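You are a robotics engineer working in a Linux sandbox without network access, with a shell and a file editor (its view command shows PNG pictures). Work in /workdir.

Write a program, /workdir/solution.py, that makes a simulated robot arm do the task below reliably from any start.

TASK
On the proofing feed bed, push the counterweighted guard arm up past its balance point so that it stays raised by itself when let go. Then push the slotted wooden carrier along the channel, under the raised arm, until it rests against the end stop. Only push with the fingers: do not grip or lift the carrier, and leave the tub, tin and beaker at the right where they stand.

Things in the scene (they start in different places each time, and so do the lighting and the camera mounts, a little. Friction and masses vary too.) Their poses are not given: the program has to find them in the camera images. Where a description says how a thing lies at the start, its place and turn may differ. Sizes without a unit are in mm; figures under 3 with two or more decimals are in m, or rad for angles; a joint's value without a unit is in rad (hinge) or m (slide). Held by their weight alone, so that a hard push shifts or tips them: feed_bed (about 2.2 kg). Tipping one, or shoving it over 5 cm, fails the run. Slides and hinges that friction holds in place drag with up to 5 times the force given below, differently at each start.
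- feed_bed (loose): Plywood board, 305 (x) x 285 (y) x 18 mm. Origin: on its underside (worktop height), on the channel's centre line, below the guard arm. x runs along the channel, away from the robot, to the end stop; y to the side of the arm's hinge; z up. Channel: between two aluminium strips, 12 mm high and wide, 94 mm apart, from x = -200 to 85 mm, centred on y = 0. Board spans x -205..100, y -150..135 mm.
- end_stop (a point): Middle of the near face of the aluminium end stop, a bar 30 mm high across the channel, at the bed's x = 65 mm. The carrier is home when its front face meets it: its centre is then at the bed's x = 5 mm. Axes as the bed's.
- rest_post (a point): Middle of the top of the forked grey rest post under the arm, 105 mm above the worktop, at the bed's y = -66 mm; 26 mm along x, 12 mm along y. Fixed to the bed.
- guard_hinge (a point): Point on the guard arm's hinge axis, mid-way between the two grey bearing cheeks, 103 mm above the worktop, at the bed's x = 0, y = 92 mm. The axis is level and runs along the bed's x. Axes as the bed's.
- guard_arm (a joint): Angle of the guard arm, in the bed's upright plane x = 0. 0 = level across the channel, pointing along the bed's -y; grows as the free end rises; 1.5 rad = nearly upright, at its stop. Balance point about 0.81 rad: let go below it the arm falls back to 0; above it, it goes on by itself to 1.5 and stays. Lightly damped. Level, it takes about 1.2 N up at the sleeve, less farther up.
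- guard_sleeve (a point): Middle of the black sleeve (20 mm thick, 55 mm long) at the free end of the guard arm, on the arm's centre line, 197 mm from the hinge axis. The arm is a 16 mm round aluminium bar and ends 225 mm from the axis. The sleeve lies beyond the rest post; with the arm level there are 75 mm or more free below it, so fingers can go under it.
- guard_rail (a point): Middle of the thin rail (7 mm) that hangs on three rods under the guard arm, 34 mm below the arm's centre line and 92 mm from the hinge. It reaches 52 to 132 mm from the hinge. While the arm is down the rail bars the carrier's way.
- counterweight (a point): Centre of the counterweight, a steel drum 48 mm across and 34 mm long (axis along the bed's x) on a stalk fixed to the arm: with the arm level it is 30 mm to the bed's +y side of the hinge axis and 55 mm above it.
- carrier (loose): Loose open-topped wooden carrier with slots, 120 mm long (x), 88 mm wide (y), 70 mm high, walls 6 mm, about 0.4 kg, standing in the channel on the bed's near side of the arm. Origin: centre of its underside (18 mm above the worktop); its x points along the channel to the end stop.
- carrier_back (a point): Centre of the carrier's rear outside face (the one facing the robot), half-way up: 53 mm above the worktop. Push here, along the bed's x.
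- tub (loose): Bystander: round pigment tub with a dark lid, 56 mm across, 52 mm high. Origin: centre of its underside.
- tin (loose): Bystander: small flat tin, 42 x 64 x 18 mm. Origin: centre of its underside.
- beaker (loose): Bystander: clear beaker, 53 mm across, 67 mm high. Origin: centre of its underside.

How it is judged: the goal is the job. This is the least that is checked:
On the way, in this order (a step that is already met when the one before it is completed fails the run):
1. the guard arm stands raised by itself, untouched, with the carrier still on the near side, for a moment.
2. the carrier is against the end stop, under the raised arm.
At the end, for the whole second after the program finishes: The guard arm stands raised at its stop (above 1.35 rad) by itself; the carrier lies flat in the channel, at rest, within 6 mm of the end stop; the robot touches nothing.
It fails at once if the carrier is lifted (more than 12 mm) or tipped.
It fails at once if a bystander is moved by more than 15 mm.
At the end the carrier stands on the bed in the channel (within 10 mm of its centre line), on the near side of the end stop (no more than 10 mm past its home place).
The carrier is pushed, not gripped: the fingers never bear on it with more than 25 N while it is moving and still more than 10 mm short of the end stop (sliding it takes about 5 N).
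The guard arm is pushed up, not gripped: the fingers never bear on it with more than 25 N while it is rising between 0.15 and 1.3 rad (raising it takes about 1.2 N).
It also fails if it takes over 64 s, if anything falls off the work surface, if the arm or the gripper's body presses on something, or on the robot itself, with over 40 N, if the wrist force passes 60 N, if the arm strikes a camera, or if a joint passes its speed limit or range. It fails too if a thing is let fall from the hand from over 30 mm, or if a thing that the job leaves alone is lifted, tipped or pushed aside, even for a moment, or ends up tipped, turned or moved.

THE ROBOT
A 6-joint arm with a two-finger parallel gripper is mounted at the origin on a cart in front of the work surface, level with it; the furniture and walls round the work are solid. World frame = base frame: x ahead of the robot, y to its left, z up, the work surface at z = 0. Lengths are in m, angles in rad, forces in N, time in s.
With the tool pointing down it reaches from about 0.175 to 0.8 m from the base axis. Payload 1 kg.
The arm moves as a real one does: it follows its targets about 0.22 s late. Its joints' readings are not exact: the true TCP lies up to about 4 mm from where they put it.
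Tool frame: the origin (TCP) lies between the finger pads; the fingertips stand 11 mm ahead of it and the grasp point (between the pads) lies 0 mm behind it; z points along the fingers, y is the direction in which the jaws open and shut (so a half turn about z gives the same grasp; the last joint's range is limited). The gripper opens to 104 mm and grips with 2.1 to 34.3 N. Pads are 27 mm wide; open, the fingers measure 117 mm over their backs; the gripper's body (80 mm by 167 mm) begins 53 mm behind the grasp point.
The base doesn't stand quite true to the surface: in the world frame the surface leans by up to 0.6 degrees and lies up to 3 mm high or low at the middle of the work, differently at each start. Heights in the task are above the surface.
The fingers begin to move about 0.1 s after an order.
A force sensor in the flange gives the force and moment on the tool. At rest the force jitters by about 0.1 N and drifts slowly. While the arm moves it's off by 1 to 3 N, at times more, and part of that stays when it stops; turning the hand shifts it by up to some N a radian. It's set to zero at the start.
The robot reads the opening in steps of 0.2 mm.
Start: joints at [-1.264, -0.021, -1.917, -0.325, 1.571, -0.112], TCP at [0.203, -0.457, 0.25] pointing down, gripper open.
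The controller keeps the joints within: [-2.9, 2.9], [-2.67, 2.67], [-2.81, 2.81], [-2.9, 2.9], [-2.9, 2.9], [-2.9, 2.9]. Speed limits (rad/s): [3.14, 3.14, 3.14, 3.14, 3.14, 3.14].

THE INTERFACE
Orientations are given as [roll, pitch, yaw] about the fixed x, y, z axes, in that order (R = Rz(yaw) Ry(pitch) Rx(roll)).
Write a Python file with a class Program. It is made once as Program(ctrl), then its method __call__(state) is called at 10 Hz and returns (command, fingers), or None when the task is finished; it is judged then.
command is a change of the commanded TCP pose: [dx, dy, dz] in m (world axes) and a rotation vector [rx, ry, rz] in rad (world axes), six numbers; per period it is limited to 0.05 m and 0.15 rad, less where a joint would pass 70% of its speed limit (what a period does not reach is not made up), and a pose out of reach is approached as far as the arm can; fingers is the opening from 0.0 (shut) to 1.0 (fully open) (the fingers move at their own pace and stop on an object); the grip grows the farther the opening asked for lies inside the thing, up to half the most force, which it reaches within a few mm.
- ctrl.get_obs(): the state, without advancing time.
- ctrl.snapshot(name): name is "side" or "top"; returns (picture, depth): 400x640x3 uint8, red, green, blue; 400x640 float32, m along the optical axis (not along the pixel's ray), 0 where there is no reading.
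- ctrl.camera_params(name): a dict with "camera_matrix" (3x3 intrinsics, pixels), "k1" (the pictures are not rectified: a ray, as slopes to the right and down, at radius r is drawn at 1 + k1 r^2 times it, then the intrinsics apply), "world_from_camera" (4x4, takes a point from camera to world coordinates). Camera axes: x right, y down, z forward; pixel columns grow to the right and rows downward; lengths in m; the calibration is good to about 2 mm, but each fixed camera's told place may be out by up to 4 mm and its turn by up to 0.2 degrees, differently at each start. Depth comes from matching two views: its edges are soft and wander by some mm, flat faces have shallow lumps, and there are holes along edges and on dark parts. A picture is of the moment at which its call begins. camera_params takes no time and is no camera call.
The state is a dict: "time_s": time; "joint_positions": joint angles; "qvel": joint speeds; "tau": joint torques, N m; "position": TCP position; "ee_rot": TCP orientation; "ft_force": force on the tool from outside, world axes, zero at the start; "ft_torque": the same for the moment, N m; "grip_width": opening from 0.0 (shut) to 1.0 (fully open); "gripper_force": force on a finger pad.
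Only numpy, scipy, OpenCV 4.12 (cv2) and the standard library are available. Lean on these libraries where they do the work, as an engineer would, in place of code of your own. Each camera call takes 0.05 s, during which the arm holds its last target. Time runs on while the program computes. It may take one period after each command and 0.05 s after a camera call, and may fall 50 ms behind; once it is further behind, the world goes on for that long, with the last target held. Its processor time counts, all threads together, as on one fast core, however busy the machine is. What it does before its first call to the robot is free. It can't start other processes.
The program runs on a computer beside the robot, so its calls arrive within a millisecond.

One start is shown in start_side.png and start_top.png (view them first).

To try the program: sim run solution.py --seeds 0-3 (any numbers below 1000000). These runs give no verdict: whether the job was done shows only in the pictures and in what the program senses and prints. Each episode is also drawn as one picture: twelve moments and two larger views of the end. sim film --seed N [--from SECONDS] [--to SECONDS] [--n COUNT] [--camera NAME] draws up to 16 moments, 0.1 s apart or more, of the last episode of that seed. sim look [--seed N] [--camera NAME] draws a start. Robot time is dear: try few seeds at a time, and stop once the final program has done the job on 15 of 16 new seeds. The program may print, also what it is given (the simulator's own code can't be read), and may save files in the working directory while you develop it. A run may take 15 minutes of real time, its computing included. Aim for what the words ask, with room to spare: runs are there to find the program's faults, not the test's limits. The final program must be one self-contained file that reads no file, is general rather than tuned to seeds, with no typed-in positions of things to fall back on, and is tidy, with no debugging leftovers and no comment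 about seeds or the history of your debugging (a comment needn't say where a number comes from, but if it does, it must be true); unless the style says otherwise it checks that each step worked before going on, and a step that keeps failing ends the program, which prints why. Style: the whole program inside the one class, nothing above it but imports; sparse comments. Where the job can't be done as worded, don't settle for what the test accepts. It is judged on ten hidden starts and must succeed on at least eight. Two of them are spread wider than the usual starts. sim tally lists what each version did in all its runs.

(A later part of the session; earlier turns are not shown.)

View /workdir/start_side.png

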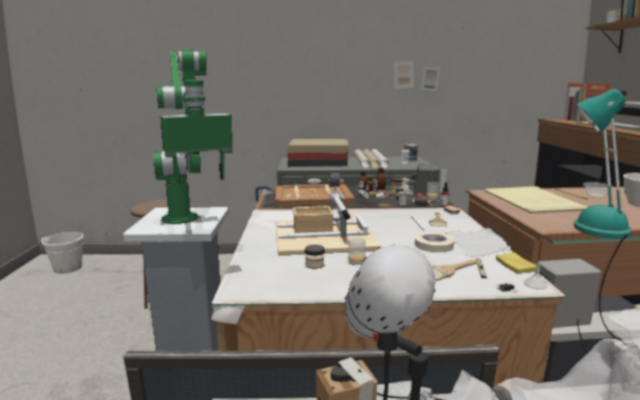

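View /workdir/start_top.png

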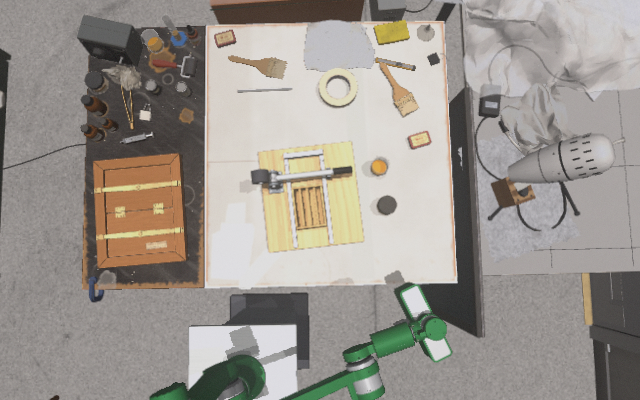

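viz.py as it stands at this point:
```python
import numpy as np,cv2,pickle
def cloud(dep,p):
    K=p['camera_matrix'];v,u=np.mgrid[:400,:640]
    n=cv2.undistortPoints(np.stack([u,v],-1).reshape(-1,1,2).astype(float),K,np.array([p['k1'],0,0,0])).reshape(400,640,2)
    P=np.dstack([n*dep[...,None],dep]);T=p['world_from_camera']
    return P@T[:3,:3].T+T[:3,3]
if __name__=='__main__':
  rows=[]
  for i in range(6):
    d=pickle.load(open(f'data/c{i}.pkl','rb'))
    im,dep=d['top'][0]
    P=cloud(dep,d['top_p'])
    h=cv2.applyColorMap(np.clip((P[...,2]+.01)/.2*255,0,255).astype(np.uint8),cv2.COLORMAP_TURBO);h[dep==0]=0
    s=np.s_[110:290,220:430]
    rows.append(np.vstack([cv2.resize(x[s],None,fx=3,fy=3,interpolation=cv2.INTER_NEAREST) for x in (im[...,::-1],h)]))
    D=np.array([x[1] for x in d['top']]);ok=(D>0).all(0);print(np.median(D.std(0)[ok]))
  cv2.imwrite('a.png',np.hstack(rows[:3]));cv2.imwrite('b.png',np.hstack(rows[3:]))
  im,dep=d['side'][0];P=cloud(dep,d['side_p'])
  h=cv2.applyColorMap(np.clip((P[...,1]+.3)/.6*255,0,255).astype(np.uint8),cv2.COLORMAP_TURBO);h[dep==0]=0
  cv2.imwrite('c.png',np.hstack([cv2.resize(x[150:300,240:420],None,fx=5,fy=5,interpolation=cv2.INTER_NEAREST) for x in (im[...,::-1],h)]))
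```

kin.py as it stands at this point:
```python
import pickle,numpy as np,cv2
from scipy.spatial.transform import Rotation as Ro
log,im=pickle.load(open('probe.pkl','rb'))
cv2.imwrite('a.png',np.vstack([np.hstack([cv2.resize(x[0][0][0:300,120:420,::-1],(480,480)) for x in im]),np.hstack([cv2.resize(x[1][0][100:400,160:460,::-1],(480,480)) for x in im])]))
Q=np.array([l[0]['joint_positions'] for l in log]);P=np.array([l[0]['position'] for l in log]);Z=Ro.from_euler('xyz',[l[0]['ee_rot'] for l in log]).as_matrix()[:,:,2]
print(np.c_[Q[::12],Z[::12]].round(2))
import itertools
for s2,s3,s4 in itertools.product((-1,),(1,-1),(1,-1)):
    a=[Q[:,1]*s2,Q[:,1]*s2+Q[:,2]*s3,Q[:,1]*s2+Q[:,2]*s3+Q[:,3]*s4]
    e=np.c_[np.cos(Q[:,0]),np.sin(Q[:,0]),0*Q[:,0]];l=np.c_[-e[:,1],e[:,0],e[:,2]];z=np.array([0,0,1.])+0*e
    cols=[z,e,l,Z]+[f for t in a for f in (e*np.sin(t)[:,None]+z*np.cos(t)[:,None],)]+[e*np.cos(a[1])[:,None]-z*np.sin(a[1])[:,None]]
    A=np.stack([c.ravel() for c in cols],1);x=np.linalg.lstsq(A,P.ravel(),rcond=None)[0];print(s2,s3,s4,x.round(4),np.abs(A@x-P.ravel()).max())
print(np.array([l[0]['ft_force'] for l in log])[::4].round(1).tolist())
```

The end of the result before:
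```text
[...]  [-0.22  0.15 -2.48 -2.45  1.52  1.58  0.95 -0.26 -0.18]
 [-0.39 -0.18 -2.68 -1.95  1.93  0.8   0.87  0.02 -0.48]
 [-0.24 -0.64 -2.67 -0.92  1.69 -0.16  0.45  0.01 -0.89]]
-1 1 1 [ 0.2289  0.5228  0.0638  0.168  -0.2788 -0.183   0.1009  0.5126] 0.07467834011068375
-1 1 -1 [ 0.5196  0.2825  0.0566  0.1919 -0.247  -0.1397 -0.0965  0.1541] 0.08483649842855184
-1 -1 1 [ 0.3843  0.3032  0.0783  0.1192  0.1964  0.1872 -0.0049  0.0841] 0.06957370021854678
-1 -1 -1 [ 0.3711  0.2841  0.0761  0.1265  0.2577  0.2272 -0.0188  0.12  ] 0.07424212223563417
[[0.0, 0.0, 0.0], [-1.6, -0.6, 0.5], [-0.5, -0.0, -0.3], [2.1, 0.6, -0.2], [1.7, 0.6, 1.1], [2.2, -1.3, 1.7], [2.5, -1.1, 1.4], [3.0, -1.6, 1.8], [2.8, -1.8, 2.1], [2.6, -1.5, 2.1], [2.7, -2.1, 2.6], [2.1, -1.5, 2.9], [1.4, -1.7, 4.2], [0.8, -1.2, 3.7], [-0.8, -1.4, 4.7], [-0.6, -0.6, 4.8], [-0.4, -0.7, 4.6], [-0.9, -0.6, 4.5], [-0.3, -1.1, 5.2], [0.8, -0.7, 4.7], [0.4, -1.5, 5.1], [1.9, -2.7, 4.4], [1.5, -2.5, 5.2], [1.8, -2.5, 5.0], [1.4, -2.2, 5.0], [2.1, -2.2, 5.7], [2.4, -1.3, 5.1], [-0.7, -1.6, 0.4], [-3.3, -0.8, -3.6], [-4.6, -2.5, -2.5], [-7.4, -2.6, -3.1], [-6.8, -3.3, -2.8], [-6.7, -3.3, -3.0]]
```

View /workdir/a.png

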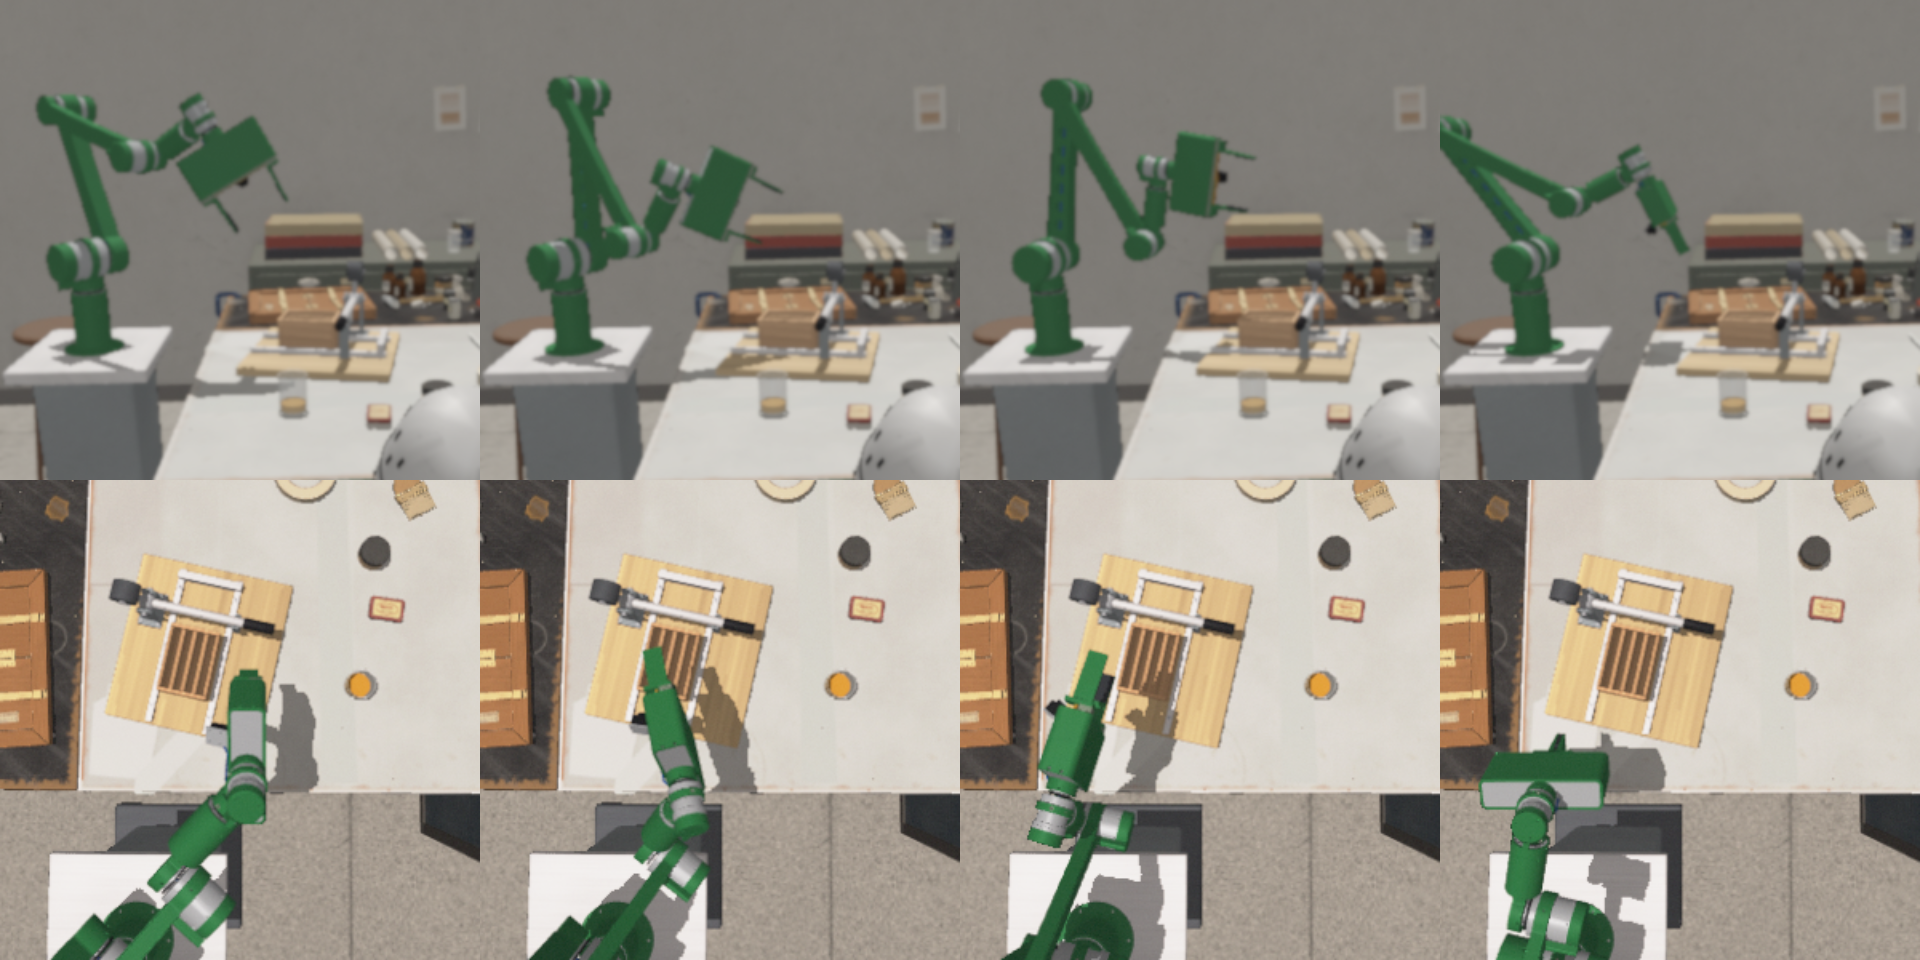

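```bash
cd /workdir; sed -i 's/product((-1,)/product((1,)/' kin.py; python3 kin.py | grep '^1 '; python3 - <<'E'
import pickle,numpy as np,cv2
from viz import cloud
from scipy.spatial.transform import Rotation as Ro
log,im=pickle.load(open('probe.pkl','rb'));d=pickle.load(open('data/c2.pkl','rb'))
out=[]
for k,cam,idx in((3,0,-1),(2,1,95),(2,0,95)):
    st=log[idx][0];R=Ro.from_euler('xyz',st['ee_rot']).as_matrix();p=d[['side_p','top_p'][cam]];T=np.linalg.inv(p['world_from_camera'])
    def pr(X): return cv2.projectPoints(np.array(X,float)@R.T/1000+st['position'],cv2.Rodrigues(T[:3,:3])[0],T[:3,3],p['camera_matrix'],np.array([p['k1'],0,0,0]))[0][:,0]
    c=pr([[0,0,-60]])[0].astype(int)-50;I=cv2.resize(im[k][cam][0][c[1]:c[1]+100,c[0]:c[0]+100,::-1],None,fx=7,fy=7,interpolation=cv2.INTER_CUBIC)
    for X,col in (([[-40,-83,-53],[40,-83,-53],[40,83,-53],[-40,83,-53]],(0,0,255)),([[0,0,0],[0,0,11]],(255,0,0)),([[0,0,0],[30,0,0]],(0,255,255))):
        cv2.polylines(I,[((pr(X)-c+.5)*7).astype(np.int32)],True,col,1)
    out.append(I)
cv2.imwrite('a.png',np.hstack(out))
E
```

View /workdir/a.png

```text
1 1 1 [ 0.3608  0.3707  0.0649  0.1641 -0.1208 -0.1098 -0.0597  0.0958] 0.031299680169542154
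1 1 -1 [ 0.386   0.3212  0.0578  0.1881 -0.2241 -0.1951 -0.0609  0.2134] 0.0250686878673288
1 -1 1 [ 0.208  -0.      0.0558  0.1948  0.3522  0.3626  0.1605  0.    ] 4.996003610813204e-16
1 -1 -1 [ 0.4815  0.2941  0.0601  0.1802  0.3138  0.3118 -0.0331  0.2618] 0.040170292116119416
```

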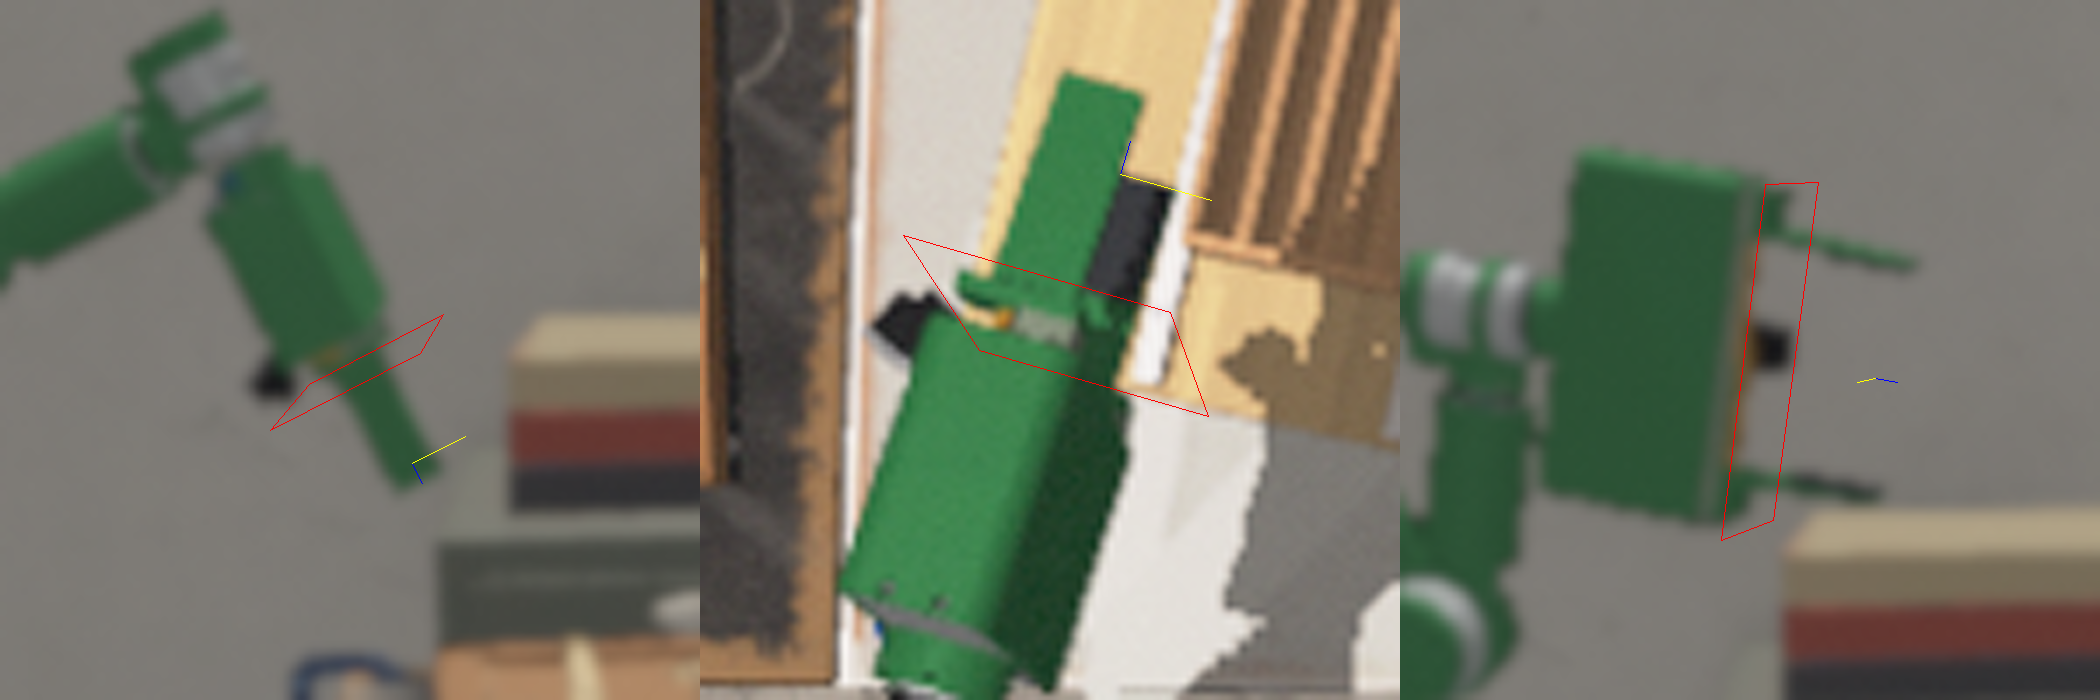

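```bash
cd /workdir; cat > solution.py <<'E'
import cv2
import numpy as np
from scipy.ndimage import map_coordinates
from scipy.optimize import least_squares
from scipy.spatial.transform import Rotation


class Program:
    """Raises the guard arm with one finger, then pushes the carrier to the end stop."""

    class Failed(Exception):
        pass

    DT = 0.1
    CELL = 0.004
    MAP_X, MAP_Y = (0.15, 0.95), (-0.55, 0.45)

    # Bed frame, metres.
    BOARD_X, BOARD_Y, BOARD_TOP = (-0.205, 0.100), (-0.150, 0.135), 0.018
    HINGE = np.array([0.0, 0.092, 0.103])
    CARRIER_LENGTH, CARRIER_TOP = 0.120, 0.088
    BACK_HOME = -0.055

    def __init__(self, ctrl):
        self.ctrl = ctrl
        camera = ctrl.camera_params("top")
        self.K = np.array(camera["camera_matrix"], float)
        self.distortion = np.array([camera["k1"], 0.0, 0.0, 0.0])
        self.camera_pose = np.array(camera["world_from_camera"], float)
        self.eye = self.camera_pose[:3, 3]
        pixels = np.mgrid[:400, :640][::-1].reshape(2, -1).T.astype(float)
        slopes = cv2.undistortPoints(pixels[:, None], self.K, self.distortion)[:, 0]
        self.rays = np.c_[slopes, np.ones(len(slopes))] @ self.camera_pose[:3, :3].T
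        self.table = None
        self.bed = None

    # Perception

    def look(self, frames=4):
        """Mean picture and point cloud from the top camera, with the worktop levelled to z = 0."""
        pictures, depths = zip(*(self.ctrl.snapshot("top") for _ in range(frames)))
        depths = np.reshape(depths, (frames, -1))
        count = (depths > 0).sum(0)
        seen = count >= frames / 2
        rays = self.rays[seen]
        depth = depths.sum(0)[seen] / count[seen]
        points = self.eye + rays * depth[:, None]
        if self.table is None:
            self.table = self.fit_table(points)
        bias = points[:, :2] @ self.table[:2] + self.table[2]
        points = self.eye + (points - self.eye) * (self.eye[2] / (self.eye[2] - bias))[:, None]
        return np.mean(pictures, 0, dtype=np.float32), points

    def fit_table(self, points):
        x, y, z = points[::11].T
        near = (x > self.MAP_X[0]) & (x < self.MAP_X[1]) & (y > self.MAP_Y[0]) & (y < self.MAP_Y[1])
        near &= abs(z) < 0.04
        if near.sum() < 500:
            raise self.Failed("the worktop is not in view")
        design, z = np.c_[x, y, np.ones(len(x))][near], z[near]
        return least_squares(lambda plane: design @ plane - z, [0, 0, np.median(z)],
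                             loss="cauchy", f_scale=0.003).x

    def project(self, points):
        local = (points.reshape(-1, 3) - self.eye) @ self.camera_pose[:3, :3]
        pixels = cv2.projectPoints(local, np.zeros(3), np.zeros(3), self.K, self.distortion)[0]
        return pixels.reshape(*points.shape[:-1], 2)

    def sample(self, image, points):
        pixels = self.project(points)
        return map_coordinates(image, [pixels[..., 1], pixels[..., 0]], order=1, mode="nearest")

    @staticmethod
    def turn(yaw):
        return Rotation.from_euler("z", yaw).as_matrix()

    def to_world(self, points, bed=None):
        x, y, yaw = self.bed if bed is None else bed
        return np.asarray(points) @ self.turn(yaw).T + [x, y, 0]

    def to_bed(self, points):
        x, y, yaw = self.bed
        return (np.asarray(points) - [x, y, 0]) @ self.turn(yaw)

    def bed_heights(self, x, y):
        """Expected height of the bed with its guard down, and where that height is certain."""
        def box(x0, x1, y0, y1):
            return (x > x0) & (x < x1) & (y > y0) & (y < y1)

        height = self.BOARD_TOP * box(*self.BOARD_X, *self.BOARD_Y)
        height[box(0.065, 0.08, -0.055, 0.055)] = 0.045
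        height[box(-0.135, -0.05, -0.044, 0.044)] = 0.07
        height[box(-0.01, 0.01, -0.133, 0.15)] = 0.11
        known = box(-0.225, 0.12, -0.17, 0.155)
        known &= ~box(-0.2, -0.135, -0.047, 0.047) & ~box(-0.05, -0.015, -0.047, 0.047)
        return height, known & ~box(-0.04, 0.04, 0.06, 0.2)

    def match_bed(self, points):
        """Coarse bed pose from a template search over the height map."""
        corner = np.array([self.MAP_X[0], self.MAP_Y[0]])
        shape = np.round((np.array([self.MAP_X[1], self.MAP_Y[1]]) - corner) / self.CELL).astype(int)
        cells = np.floor((points[:, :2] - corner) / self.CELL).astype(int)
        inside = ((cells >= 0) & (cells < shape)).all(1)
        heights = np.zeros(shape, np.float32)
        np.maximum.at(heights, tuple(cells[inside].T), np.minimum(points[inside, 2], 0.12))
        heights = cv2.GaussianBlur(heights, (0, 0), 1.0)
        half, centre = 58, np.array([-0.05, 0, 0])
        grid = np.mgrid[-half:half + 1, -half:half + 1, 0:1][..., 0].transpose(1, 2, 0) * self.CELL
        best = (np.inf, None)
        for yaw in np.radians(np.arange(-60, 61, 3)):
            local = grid @ self.turn(yaw) + centre
            model, known = self.bed_heights(local[..., 0], local[..., 1])
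            model = cv2.GaussianBlur(model.astype(np.float32), (0, 0), 1.0)
            cost = cv2.matchTemplate(heights, model, cv2.TM_SQDIFF, mask=known.astype(np.float32))
            least, _, (col, row), _ = cv2.minMaxLoc(cost / known.sum())
            if least < best[0]:
                spot = corner + (np.array([row, col]) + half + 0.5) * self.CELL
                best = (least, np.r_[spot - (self.turn(yaw) @ centre)[:2], yaw])
        if np.sqrt(max(best[0], 0)) > 0.018:
            raise self.Failed("nothing on the worktop is shaped like the feed bed")
        return best[1]

    def refine_bed(self, picture, bed):
        """Fits the board's outline to the colour edge between plywood and worktop."""
        wood = (picture[..., 0] + picture[..., 1] - 2 * picture[..., 2]) / (picture.sum(2) + 30)
        xs, ys = (np.linspace(a + 0.015, b - 0.015, 30) for a, b in (self.BOARD_X, self.BOARD_Y))
        outline = np.array([(x, y, self.BOARD_TOP) for x in self.BOARD_X for y in ys]
                           + [(x, y, self.BOARD_TOP) for y in self.BOARD_Y for x in xs])
        outward = np.repeat([[-1.0, 0, 0], [1, 0, 0], [0, -1, 0], [0, 1, 0]], 30, axis=0)
        for reach in (0.016, 0.007):
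            normals = outward @ self.turn(bed[2]).T
            edge = self.to_world(outline, bed)
            offsets = np.arange(-reach, reach, 0.0005)
            probes = edge[:, None] + offsets[:, None] * normals[:, None]
            step = 0.002 * normals[:, None]
            drop = self.sample(wood, probes - step) - self.sample(wood, probes + step)
            found = edge + offsets[drop.argmax(1), None] * normals
            clear = drop.max(1) > 0.04
            if clear.sum() < 50:
                raise self.Failed("the edges of the feed bed cannot be made out")
            fit = least_squares(lambda pose: ((self.to_world(outline, pose) - found) * normals).sum(1)[clear],
                                bed, loss="cauchy", f_scale=0.0015)
            bed = fit.x
        if (abs(fit.fun) < 0.003).sum() < 50:
            raise self.Failed("the outline seen does not fit the feed bed")
        return bed

    def carrier_back(self, points):
        """Bed x of the carrier's rear face, from the extent of its top."""
        x, y, z = self.to_bed(points).T
        top = (abs(y) < 0.044) & (x > -0.26) & (x < 0.085) & (z > 0.058) & (z < 0.1)
        edges = np.arange(-0.26, 0.085, 0.001)
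        count = np.histogram(x[top], edges)[0]
        length = round(self.CARRIER_LENGTH / 0.001)
        covered = np.convolve(count, np.ones(length), "valid")
        if covered.max() < 300:
            raise self.Failed("the carrier is not seen in the channel")
        return edges[np.flatnonzero(covered >= 0.985 * covered.max())].mean()
E
cat > off.py <<'E'
import pickle,numpy as np,cv2,time,glob,sys
from solution import Program
class C:
    def __init__(s,d): s.d=d;s.i=0
    def camera_params(s,n): return s.d[n+'_p']
    def snapshot(s,n): s.i+=1;return s.d[n][s.i%4]
    def get_obs(s): return s.d['obs']
out=[]
for f in sorted(glob.glob('data/c*.pkl')):
    t=time.process_time();p=Program(C(pickle.load(open(f,'rb'))));im,P=p.look();b0=p.match_bed(P);p.bed=p.refine_bed(im,b0);cb=p.carrier_back(P)
    print(f,p.table.round(4),b0.round(4),p.bed.round(4),round(cb,4),time.process_time()-t)
    c=p.project(p.to_world([[-.05,0,0]]))[0].astype(int)-80
    I=cv2.resize(im[c[1]:c[1]+160,c[0]:c[0]+160,::-1].astype(np.uint8),None,fx=4,fy=4,interpolation=cv2.INTER_CUBIC)
    for x0,x1,y0,y1,z in((-.205,.1,-.15,.135,.018),(-.01,.01,-.1325,-.0775,.103),(cb,cb+.12,-.044,.044,.088),(-.2,.065,-.047,.047,.03)):
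        X=p.project(p.to_world([[x0,y0,z],[x1,y0,z],[x1,y1,z],[x0,y1,z]]));cv2.polylines(I,[((X-c+.5)*4).astype(np.int32)],True,(255,0,0),1)
    out.append(I)
cv2.imwrite('a.png',np.vstack([np.hstack(out[:3]),np.hstack(out[3:6])]))
E
python3 off.py
```

View /workdir/a.png

```text
data/c0.pkl [-0.0072  0.0046  0.0024] [ 0.6214 -0.0482  0.1571] [ 0.617  -0.0467  0.1979] -0.0995 0.610460192
data/c1.pkl [ 0.0032  0.0115 -0.008 ] [ 0.5934 -0.0518 -0.1571] [ 0.5946 -0.0551 -0.1817] -0.111 0.6611975189999999
data/c2.pkl [0.0004 0.0081 0.0031] [ 0.5769 -0.1104 -0.2094] [ 0.5743 -0.1103 -0.2158] -0.1015 0.615254132
data/c3.pkl [ 0.0086  0.0023 -0.0047] [ 0.582 -0.052  0.   ] [ 0.5817 -0.0504  0.0377] -0.1632 0.6103158
data/c4.pkl [-0.0011  0.011   0.005 ] [ 0.6257 -0.0372 -0.1047] [ 0.6247 -0.037  -0.0989] -0.163 0.5897152330000002
data/c5.pkl [-0.009   0.      0.0096] [ 0.5614 -0.0598 -0.1571] [ 0.5618 -0.0628 -0.1893] -0.107 0.6079227669999998
```

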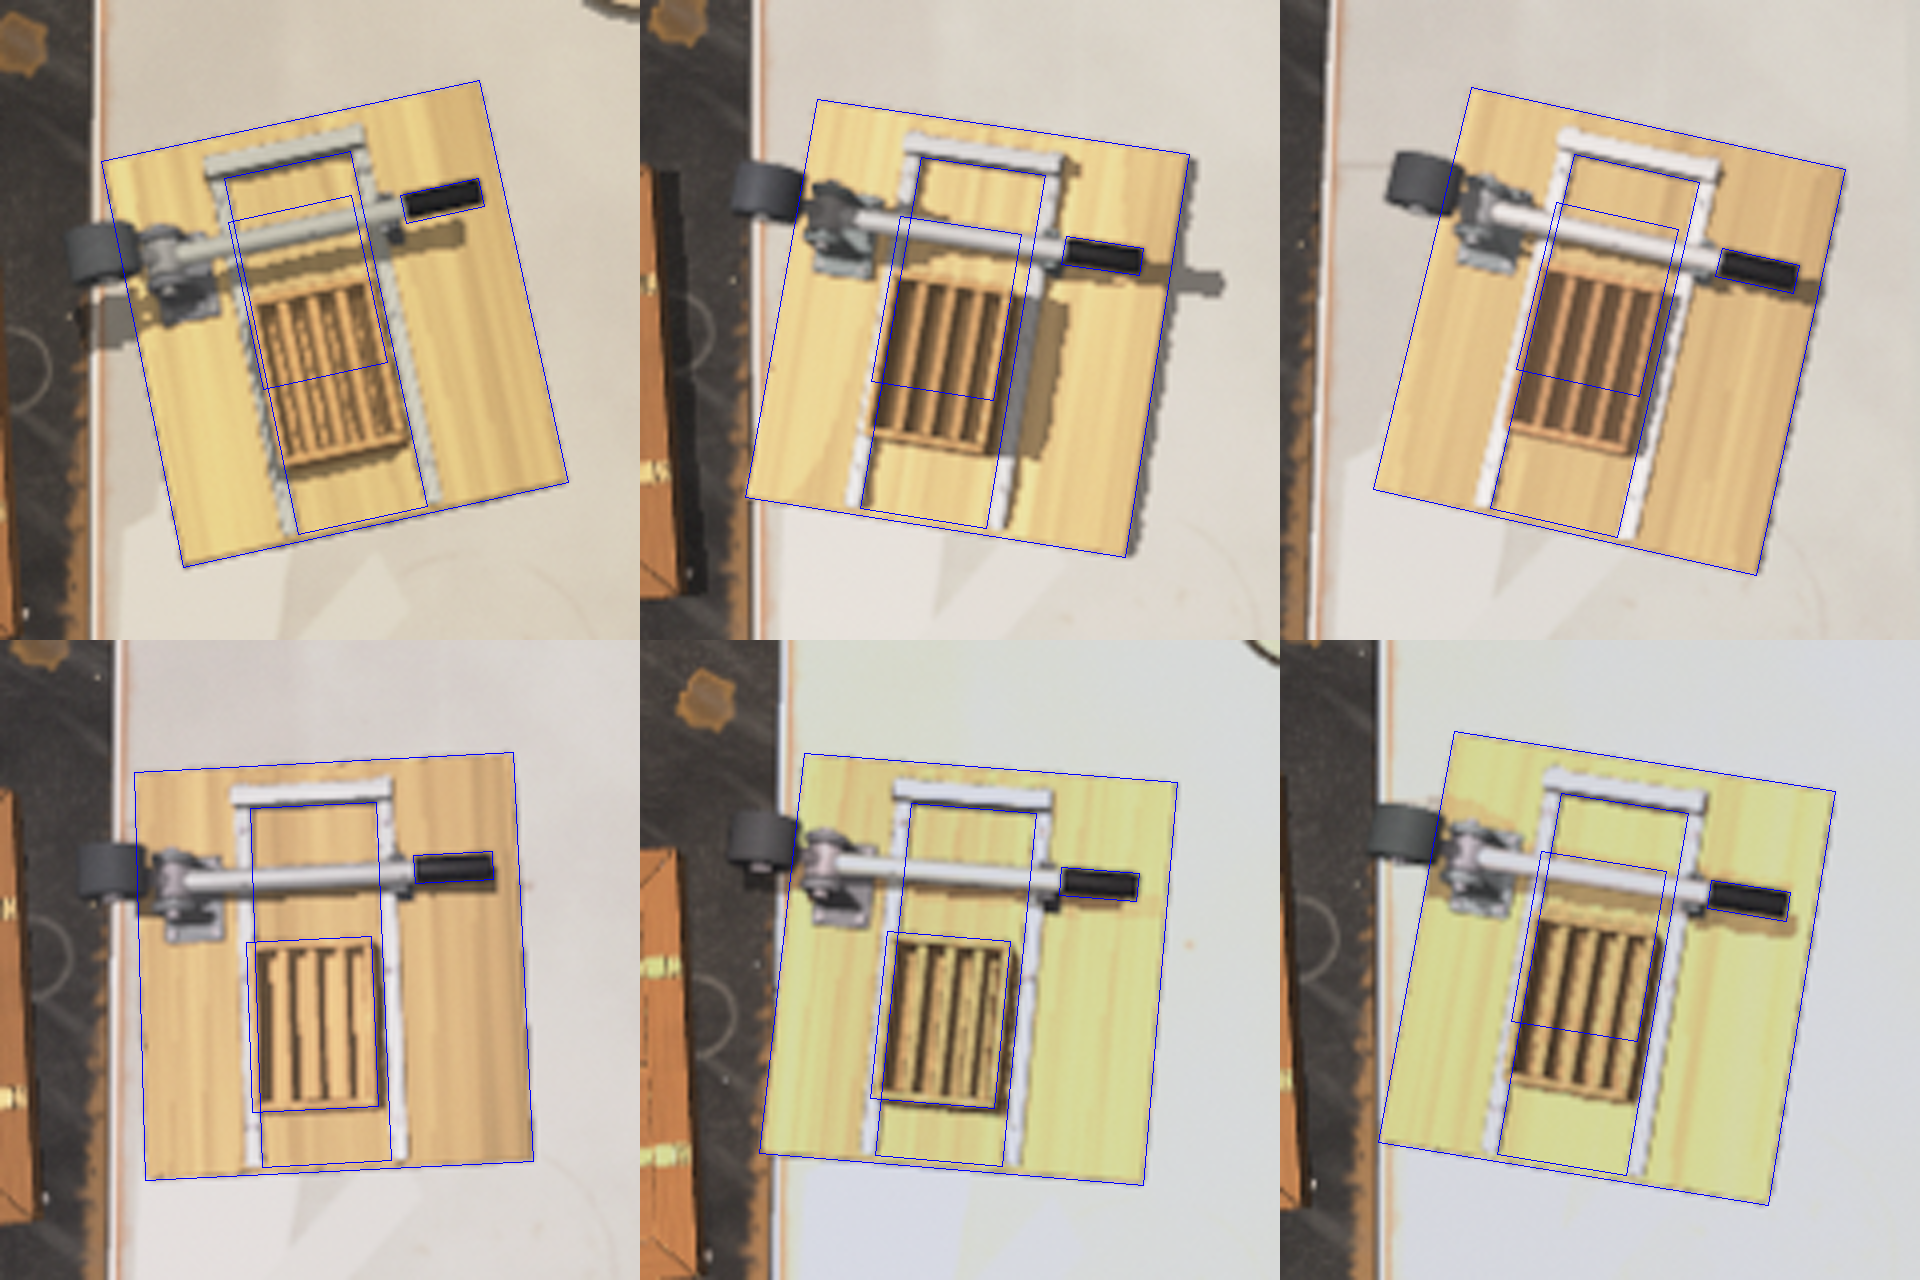

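```bash
cd /workdir; python3 - <<'E'
s=open('solution.py').read()
s=s[:s.index('    def carrier_back')]
s=s.replace('''    CARRIER_LENGTH, CARRIER_TOP = 0.120, 0.088
    BACK_HOME = -0.055
''','''    SLEEVE_RADIUS = 0.010
    BACK_HOME = -0.055

    # Hand, metres.
    HALF_OPENING, HALF_PAD, TIP = 0.052, 0.0135, 0.011

    LIFT_RADIUS, LIFT_TO, LIFT_DEPTH = 0.192, 1.15, 0.025
    PUSH_TILT, PUSH_HEIGHT, HOVER_HEIGHT = np.radians(8), 0.056, 0.15
''')
s=s.replace('''        self.bed = None
''','''        self.bed = None
        self.state = ctrl.get_obs()
        self.position, self.attitude = self.measured_pose()
        self.fingers = 1.0
        self.steps = self.run()

    def __call__(self, state):
        self.state = state
        try:
            return next(self.steps, None)
        except self.Failed as reason:
            print(f"Stopped: {reason}.")
            return None
''')
s+='''    def carrier_back(self, points):
        """Bed x of the carrier's rear face: the step up from the channel floor to its top."""
        x, y, z = self.to_bed(points).T
        channel = (abs(y) < 0.038) & (z < 0.1)
        x, high = x[channel], z[channel] > 0.048
        places = np.arange(-0.24, -0.03, 0.0005)
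        offset = x[None] - places[:, None]
        behind, ahead = (offset > -0.025) & (offset < 0), (offset >= 0) & (offset < 0.09)
        agreeing = (behind & ~high).sum(1) + (ahead & high).sum(1)
        score = agreeing / np.maximum((behind | ahead).sum(1), 400)
        if score.max() < 0.75:
            raise self.Failed("the carrier is not seen in the channel")
        rough = places[score.argmax()]
        face = (abs(x - rough) < 0.012) & (abs(z[channel] - 0.05) < 0.02)
        return np.median(x[face]) if face.sum() >= 10 else rough

    def guard_angle(self, points):
        """Angle of the guard arm from the points in its plane, or None if it is not seen."""
        x, y, z = (self.to_bed(points) - self.HINGE).T
        radius, angle = np.hypot(y, z), np.arctan2(z, -y)
        arm = (abs(x) < 0.02) & (radius > 0.11) & (radius < 0.245) & (angle > -0.1) & (angle < 1.8)
        return np.median(angle[arm]) if arm.sum() >= 8 else None

    # Motion

    def measured_pose(self):
        return np.array(self.state["position"]), Rotation.from_euler("xyz", self.state["ee_rot"])

    def command(self, position, attitude):
        change = np.r_[position - self.position, (attitude * self.attitude.inv()).as_rotvec()]
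        self.position, self.attitude = position, attitude
        return change, self.fingers

    def hold(self, seconds):
        for _ in range(round(seconds / self.DT)):
            yield np.zeros(6), self.fingers

    def follow(self, path, seconds, max_force):
        """Runs along path(0..1) with eased ends; backs up and returns False on meeting something."""
        rest = np.array(self.state["ft_force"])
        shares = np.linspace(0, 1, int(np.ceil(seconds / self.DT)) + 1)
        shares = np.r_[shares ** 2 * (3 - 2 * shares), 1, 1, 1]
        for i in range(1, len(shares)):
            yield self.command(*path(shares[i]))
            if np.linalg.norm(self.state["ft_force"] - rest) > max_force:
                for share in shares[:i][::-1][:10]:
                    yield self.command(*path(share))
                yield from self.hold(0.5)
                return False
        return True

    def line(self, position, attitude, speed, max_force):
        start, facing = self.position, self.attitude
        shift, turn = position - start, (attitude * facing.inv()).as_rotvec()
        seconds = max(np.linalg.norm(shift) / speed, np.linalg.norm(turn) / 0.7, 0.3)
        return (yield from self.follow(
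            lambda share: (start + share * shift, Rotation.from_rotvec(share * turn) * facing),
            seconds, max_force))

    def move(self, pose, speed=0.18, max_force=22.0):
        if not (yield from self.line(*pose, speed, max_force)):
            raise self.Failed("the hand met something on its way")

    def arrive(self, pose):
        """Free move that ends at rest, making up whatever the controller left out."""
        for _ in range(3):
            yield from self.move(pose)
            yield from self.hold(0.4)
            self.position, self.attitude = self.measured_pose()
            if (np.linalg.norm(self.position - pose[0]) < 0.005
                    and (self.attitude * pose[1].inv()).magnitude() < 0.03):
                return
        raise self.Failed("the hand cannot reach its place")

    def hand_attitude(self, tilt, roll):
        """Fingers tilted from straight down towards the bed's x, then rolled about their length."""
        return Rotation.from_euler("xyz", [np.pi, -tilt, self.bed[2]]) * Rotation.from_euler("z", roll)

    def lift_pose(self, angle, drop=0.0, back=0.0):
        """Jaws open, one above the other, with the lower finger's edge under the sleeve."""
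        tilt = np.radians(55 + 15 * angle / self.LIFT_TO)
        along = np.array([np.sin(tilt), 0, -np.cos(tilt)])
        across = np.array([np.cos(tilt), 0, np.sin(tilt)])
        arm = np.array([0, -np.cos(angle), np.sin(angle)])
        normal = np.array([0, np.sin(angle), np.cos(angle)])
        edge = self.HINGE + self.LIFT_RADIUS * arm - self.SLEEVE_RADIUS * normal
        tcp = edge + self.HALF_OPENING * across + (self.LIFT_DEPTH - self.TIP) * along
        tcp += [-0.004 - back, -self.HALF_PAD, -drop]
        return self.to_world(tcp), self.hand_attitude(tilt, np.pi / 2)

    def push_pose(self, x, z):
        """Jaws shut, with the fingertips' leading edge at the bed's x on the channel's centre line."""
        lead = self.HALF_PAD * np.cos(self.PUSH_TILT) + self.TIP * np.sin(self.PUSH_TILT)
        return self.to_world([x - lead, 0, z]), self.hand_attitude(self.PUSH_TILT, 0.0)

    # The job

    def raise_guard(self):
        self.fingers = 1.0
        yield from self.arrive(self.lift_pose(0, drop=-0.10, back=0.06))
        yield from self.move(self.lift_pose(0, drop=0.018, back=0.06), 0.09, 10.0)
        yield from self.move(self.lift_pose(0, drop=0.018), 0.06, 10.0)
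        yield from self.move(self.lift_pose(0), 0.03, 10.0)
        if not (yield from self.follow(lambda share: self.lift_pose(share * self.LIFT_TO), 4.5, 14.0)):
            raise self.Failed("the guard arm resists being raised")
        yield from self.hold(0.5)
        yield from self.move(self.lift_pose(self.LIFT_TO, back=0.06), 0.08)

    def push_force(self):
        return -float(self.state["ft_force"] @ self.turn(self.bed[2])[:, 0])

    def push_carrier(self, back):
        """Pushes from behind until the force rises; returns whether that was at the end stop."""
        x = back - 0.025
        yield from self.move(self.push_pose(x, self.PUSH_HEIGHT), 0.08, 10.0)
        yield from self.hold(0.3)
        free, forces, speed, stopped = self.push_force(), [], 0.0, False
        while x < self.BACK_HOME + 0.016:
            closing = x > self.BACK_HOME - 0.018
            speed = min(speed + 0.005, 0.008 if closing else 0.02 if x < back + 0.01 else 0.035)
            x += speed * self.DT
            yield self.command(*self.push_pose(x, self.PUSH_HEIGHT))
            force = self.push_force() - free
            forces.append(force)
            sliding = np.median(forces[-25:-5] or forces)
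            if force > 18.0 or (closing and force > max(sliding, 2.0) + 5.0):
                stopped = closing
                break
        yield from self.move(self.push_pose(x - 0.025, self.PUSH_HEIGHT), 0.05, 30.0)
        yield from self.move(self.push_pose(x - 0.03, self.HOVER_HEIGHT), 0.12)
        return stopped

    def guard_is_up(self, points):
        angle = self.guard_angle(points)
        return angle is not None and angle > 1.3

    def run(self):
        picture, points = self.look()
        self.bed = self.refine_bed(picture, self.match_bed(points))
        back = self.carrier_back(points)
        yield from self.hold(0.1)
        self.position, self.attitude = self.measured_pose()
        standby = self.push_pose(back - 0.025, self.HOVER_HEIGHT)

        for _ in range(2):
            yield from self.raise_guard()
            self.fingers = 0.0
            yield from self.arrive(standby)
            if self.guard_is_up(self.look()[1]):
                break
        else:
            raise self.Failed("the guard arm does not stay raised")

        for _ in range(2):
            stopped = yield from self.push_carrier(back)
            yield from self.arrive(standby)
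            picture, points = self.look()
            self.bed = self.refine_bed(picture, self.bed)
            back = self.carrier_back(points)
            if not self.guard_is_up(points):
                raise self.Failed("the guard arm has come down")
            gap = self.BACK_HOME - back
            if gap < (0.007 if stopped else 0.002):
                print(f"Done: guard raised, carrier at the end stop (gap seen: {1000 * gap:.1f} mm).")
                return
            yield from self.arrive(self.push_pose(back - 0.025, self.HOVER_HEIGHT))
        raise self.Failed("the carrier does not reach the end stop")
'''
open('solution.py','w').write(s)
E
python3 off.py
cat > ik.py <<'E'
import numpy as np,itertools,pickle
from scipy.spatial.transform import Rotation as Ro
from solution import Program
p=Program.__new__(Program)
def ik(P,R):
    M=R.as_matrix();z=M[:,2];w=P-.1948*z;q1=np.arctan2(w[1],w[0])-np.arcsin(.0558/np.hypot(*w[:2]))
    e=np.array([np.cos(q1),np.sin(q1),0]);l=np.array([-e[1],e[0],0]);a=np.arctan2(-z[2],z@e)
    r=w@e-.1605*np.sin(a);h=w[2]-.1605*np.cos(a)-.208;d=np.hypot(r,h)
    b=np.arccos((d*d-.3522**2-.3626**2)/(2*.3522*.3626));q2=np.arctan2(r,h)-np.arctan2(.3626*np.sin(b),.3522+.3626*np.cos(b))
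    return [q1,q2,-b,a-q2-b,np.pi/2+np.arcsin(z@l),h+.208]
def seg(A,B):
    t=(B[1]*A[1].inv()).as_rotvec();return [(A[0]+s*(B[0]-A[0]),Ro.from_rotvec(s*t)*A[1]) for s in np.linspace(0,1,15)]
S=(np.array([.203,-.457,.25]),Ro.from_euler('xyz',[np.pi,0,-1.152]));res={}
for b in itertools.product((.53,.68),(-.16,.02),(-.35,.35)):
    p.bed=np.array(b);sb=p.push_pose(-.195,.15)
    for k,v in dict(go=seg(S,p.lift_pose(0,-.1,.06)),down=seg(p.lift_pose(0,-.1,.06),p.lift_pose(0,.018,.06)),lift=[p.lift_pose(a) for a in np.linspace(0,1.15,10)],sb=seg(p.lift_pose(1.15,0,.06),sb),push=seg(p.push_pose(-.195,.056),p.push_pose(-.05,.056))).items():
        res.setdefault(k,[]).extend(ik(*x) for x in v)
for k,v in res.items():print(k,np.min(v,0).round(2),np.max(v,0).round(2))
E
python3 ik.py
```

```text
go [-1.26 -0.33 -2.59 -2.17  1.42  0.21] [-0.17  0.72 -1.54 -0.32  2.42  0.44]
down [-0.8   0.27 -2.51 -2.61  1.42  0.09] [-0.17  0.97 -1.52 -1.37  2.42  0.26]
lift [-0.71  0.34 -2.31 -2.41  1.22  0.11] [ 0.02  1.02 -1.34 -1.51  2.48  0.25]
sb [-0.86 -0.46 -2.64 -2.26  1.16  0.23] [ 0.14  0.58 -1.77 -0.48  2.6   0.38]
push [-0.81 -0.02 -2.72 -1.31  1.5   0.23] [ 0.14  0.63 -1.74 -0.9   1.7   0.24]
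Traceback (most recent call last):
  File "/workdir/off.py", line 10, in <module>
    t=time.process_time();p=Program(C(pickle.load(open(f,'rb'))));im,P=p.look();b0=p.match_bed(P);p.bed=p.refine_bed(im,b0);cb=p.carrier_back(P)
                                                                                                                               ~~~~~~~~~~~~~~^^^
  File "/workdir/solution.py", line 177, in carrier_back
    raise self.Failed("the carrier is not seen in the channel")
solution.Program.Failed: the carrier is not seen in the channel
```

```bash
cd /workdir; cat > prof.py <<'E'
exec(open('off.py').read().split('out=[]')[0])
out=[]
for f in sorted(glob.glob('data/c*.pkl')):
    p=Program(C(pickle.load(open(f,'rb'))));im,P=p.look();p.bed=p.refine_bed(im,p.match_bed(P));x,y,z=p.to_bed(P).T;m=(abs(y)<.042)&(x>-.25)&(x<.12)
    I=np.full((300,925,3),255,np.uint8)
    for a in np.arange(-.24,.12,.02):cv2.line(I,(int((a+.25)*2500),0),(int((a+.25)*2500),300),(200,200,200))
    for a in (.018,.048,.088):cv2.line(I,(0,int(290-a*2500)),(925,int(290-a*2500)),(0,0,255))
    for a,b in zip(x[m],z[m]):cv2.circle(I,(int((a+.25)*2500),int(290-b*2500)),1,(0,0,0))
    out.append(I);print(p.guard_angle(P))
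cv2.imwrite('a.png',np.hstack([np.vstack(out[:3]),np.vstack(out[3:])]))
E
python3 prof.py
```

View /workdir/a.png

```text
-0.02051774757669942
-0.022857087211525746
-0.018987475657978883
-0.0346760624716895
-0.028334554789523486
-0.02884824211547243
```

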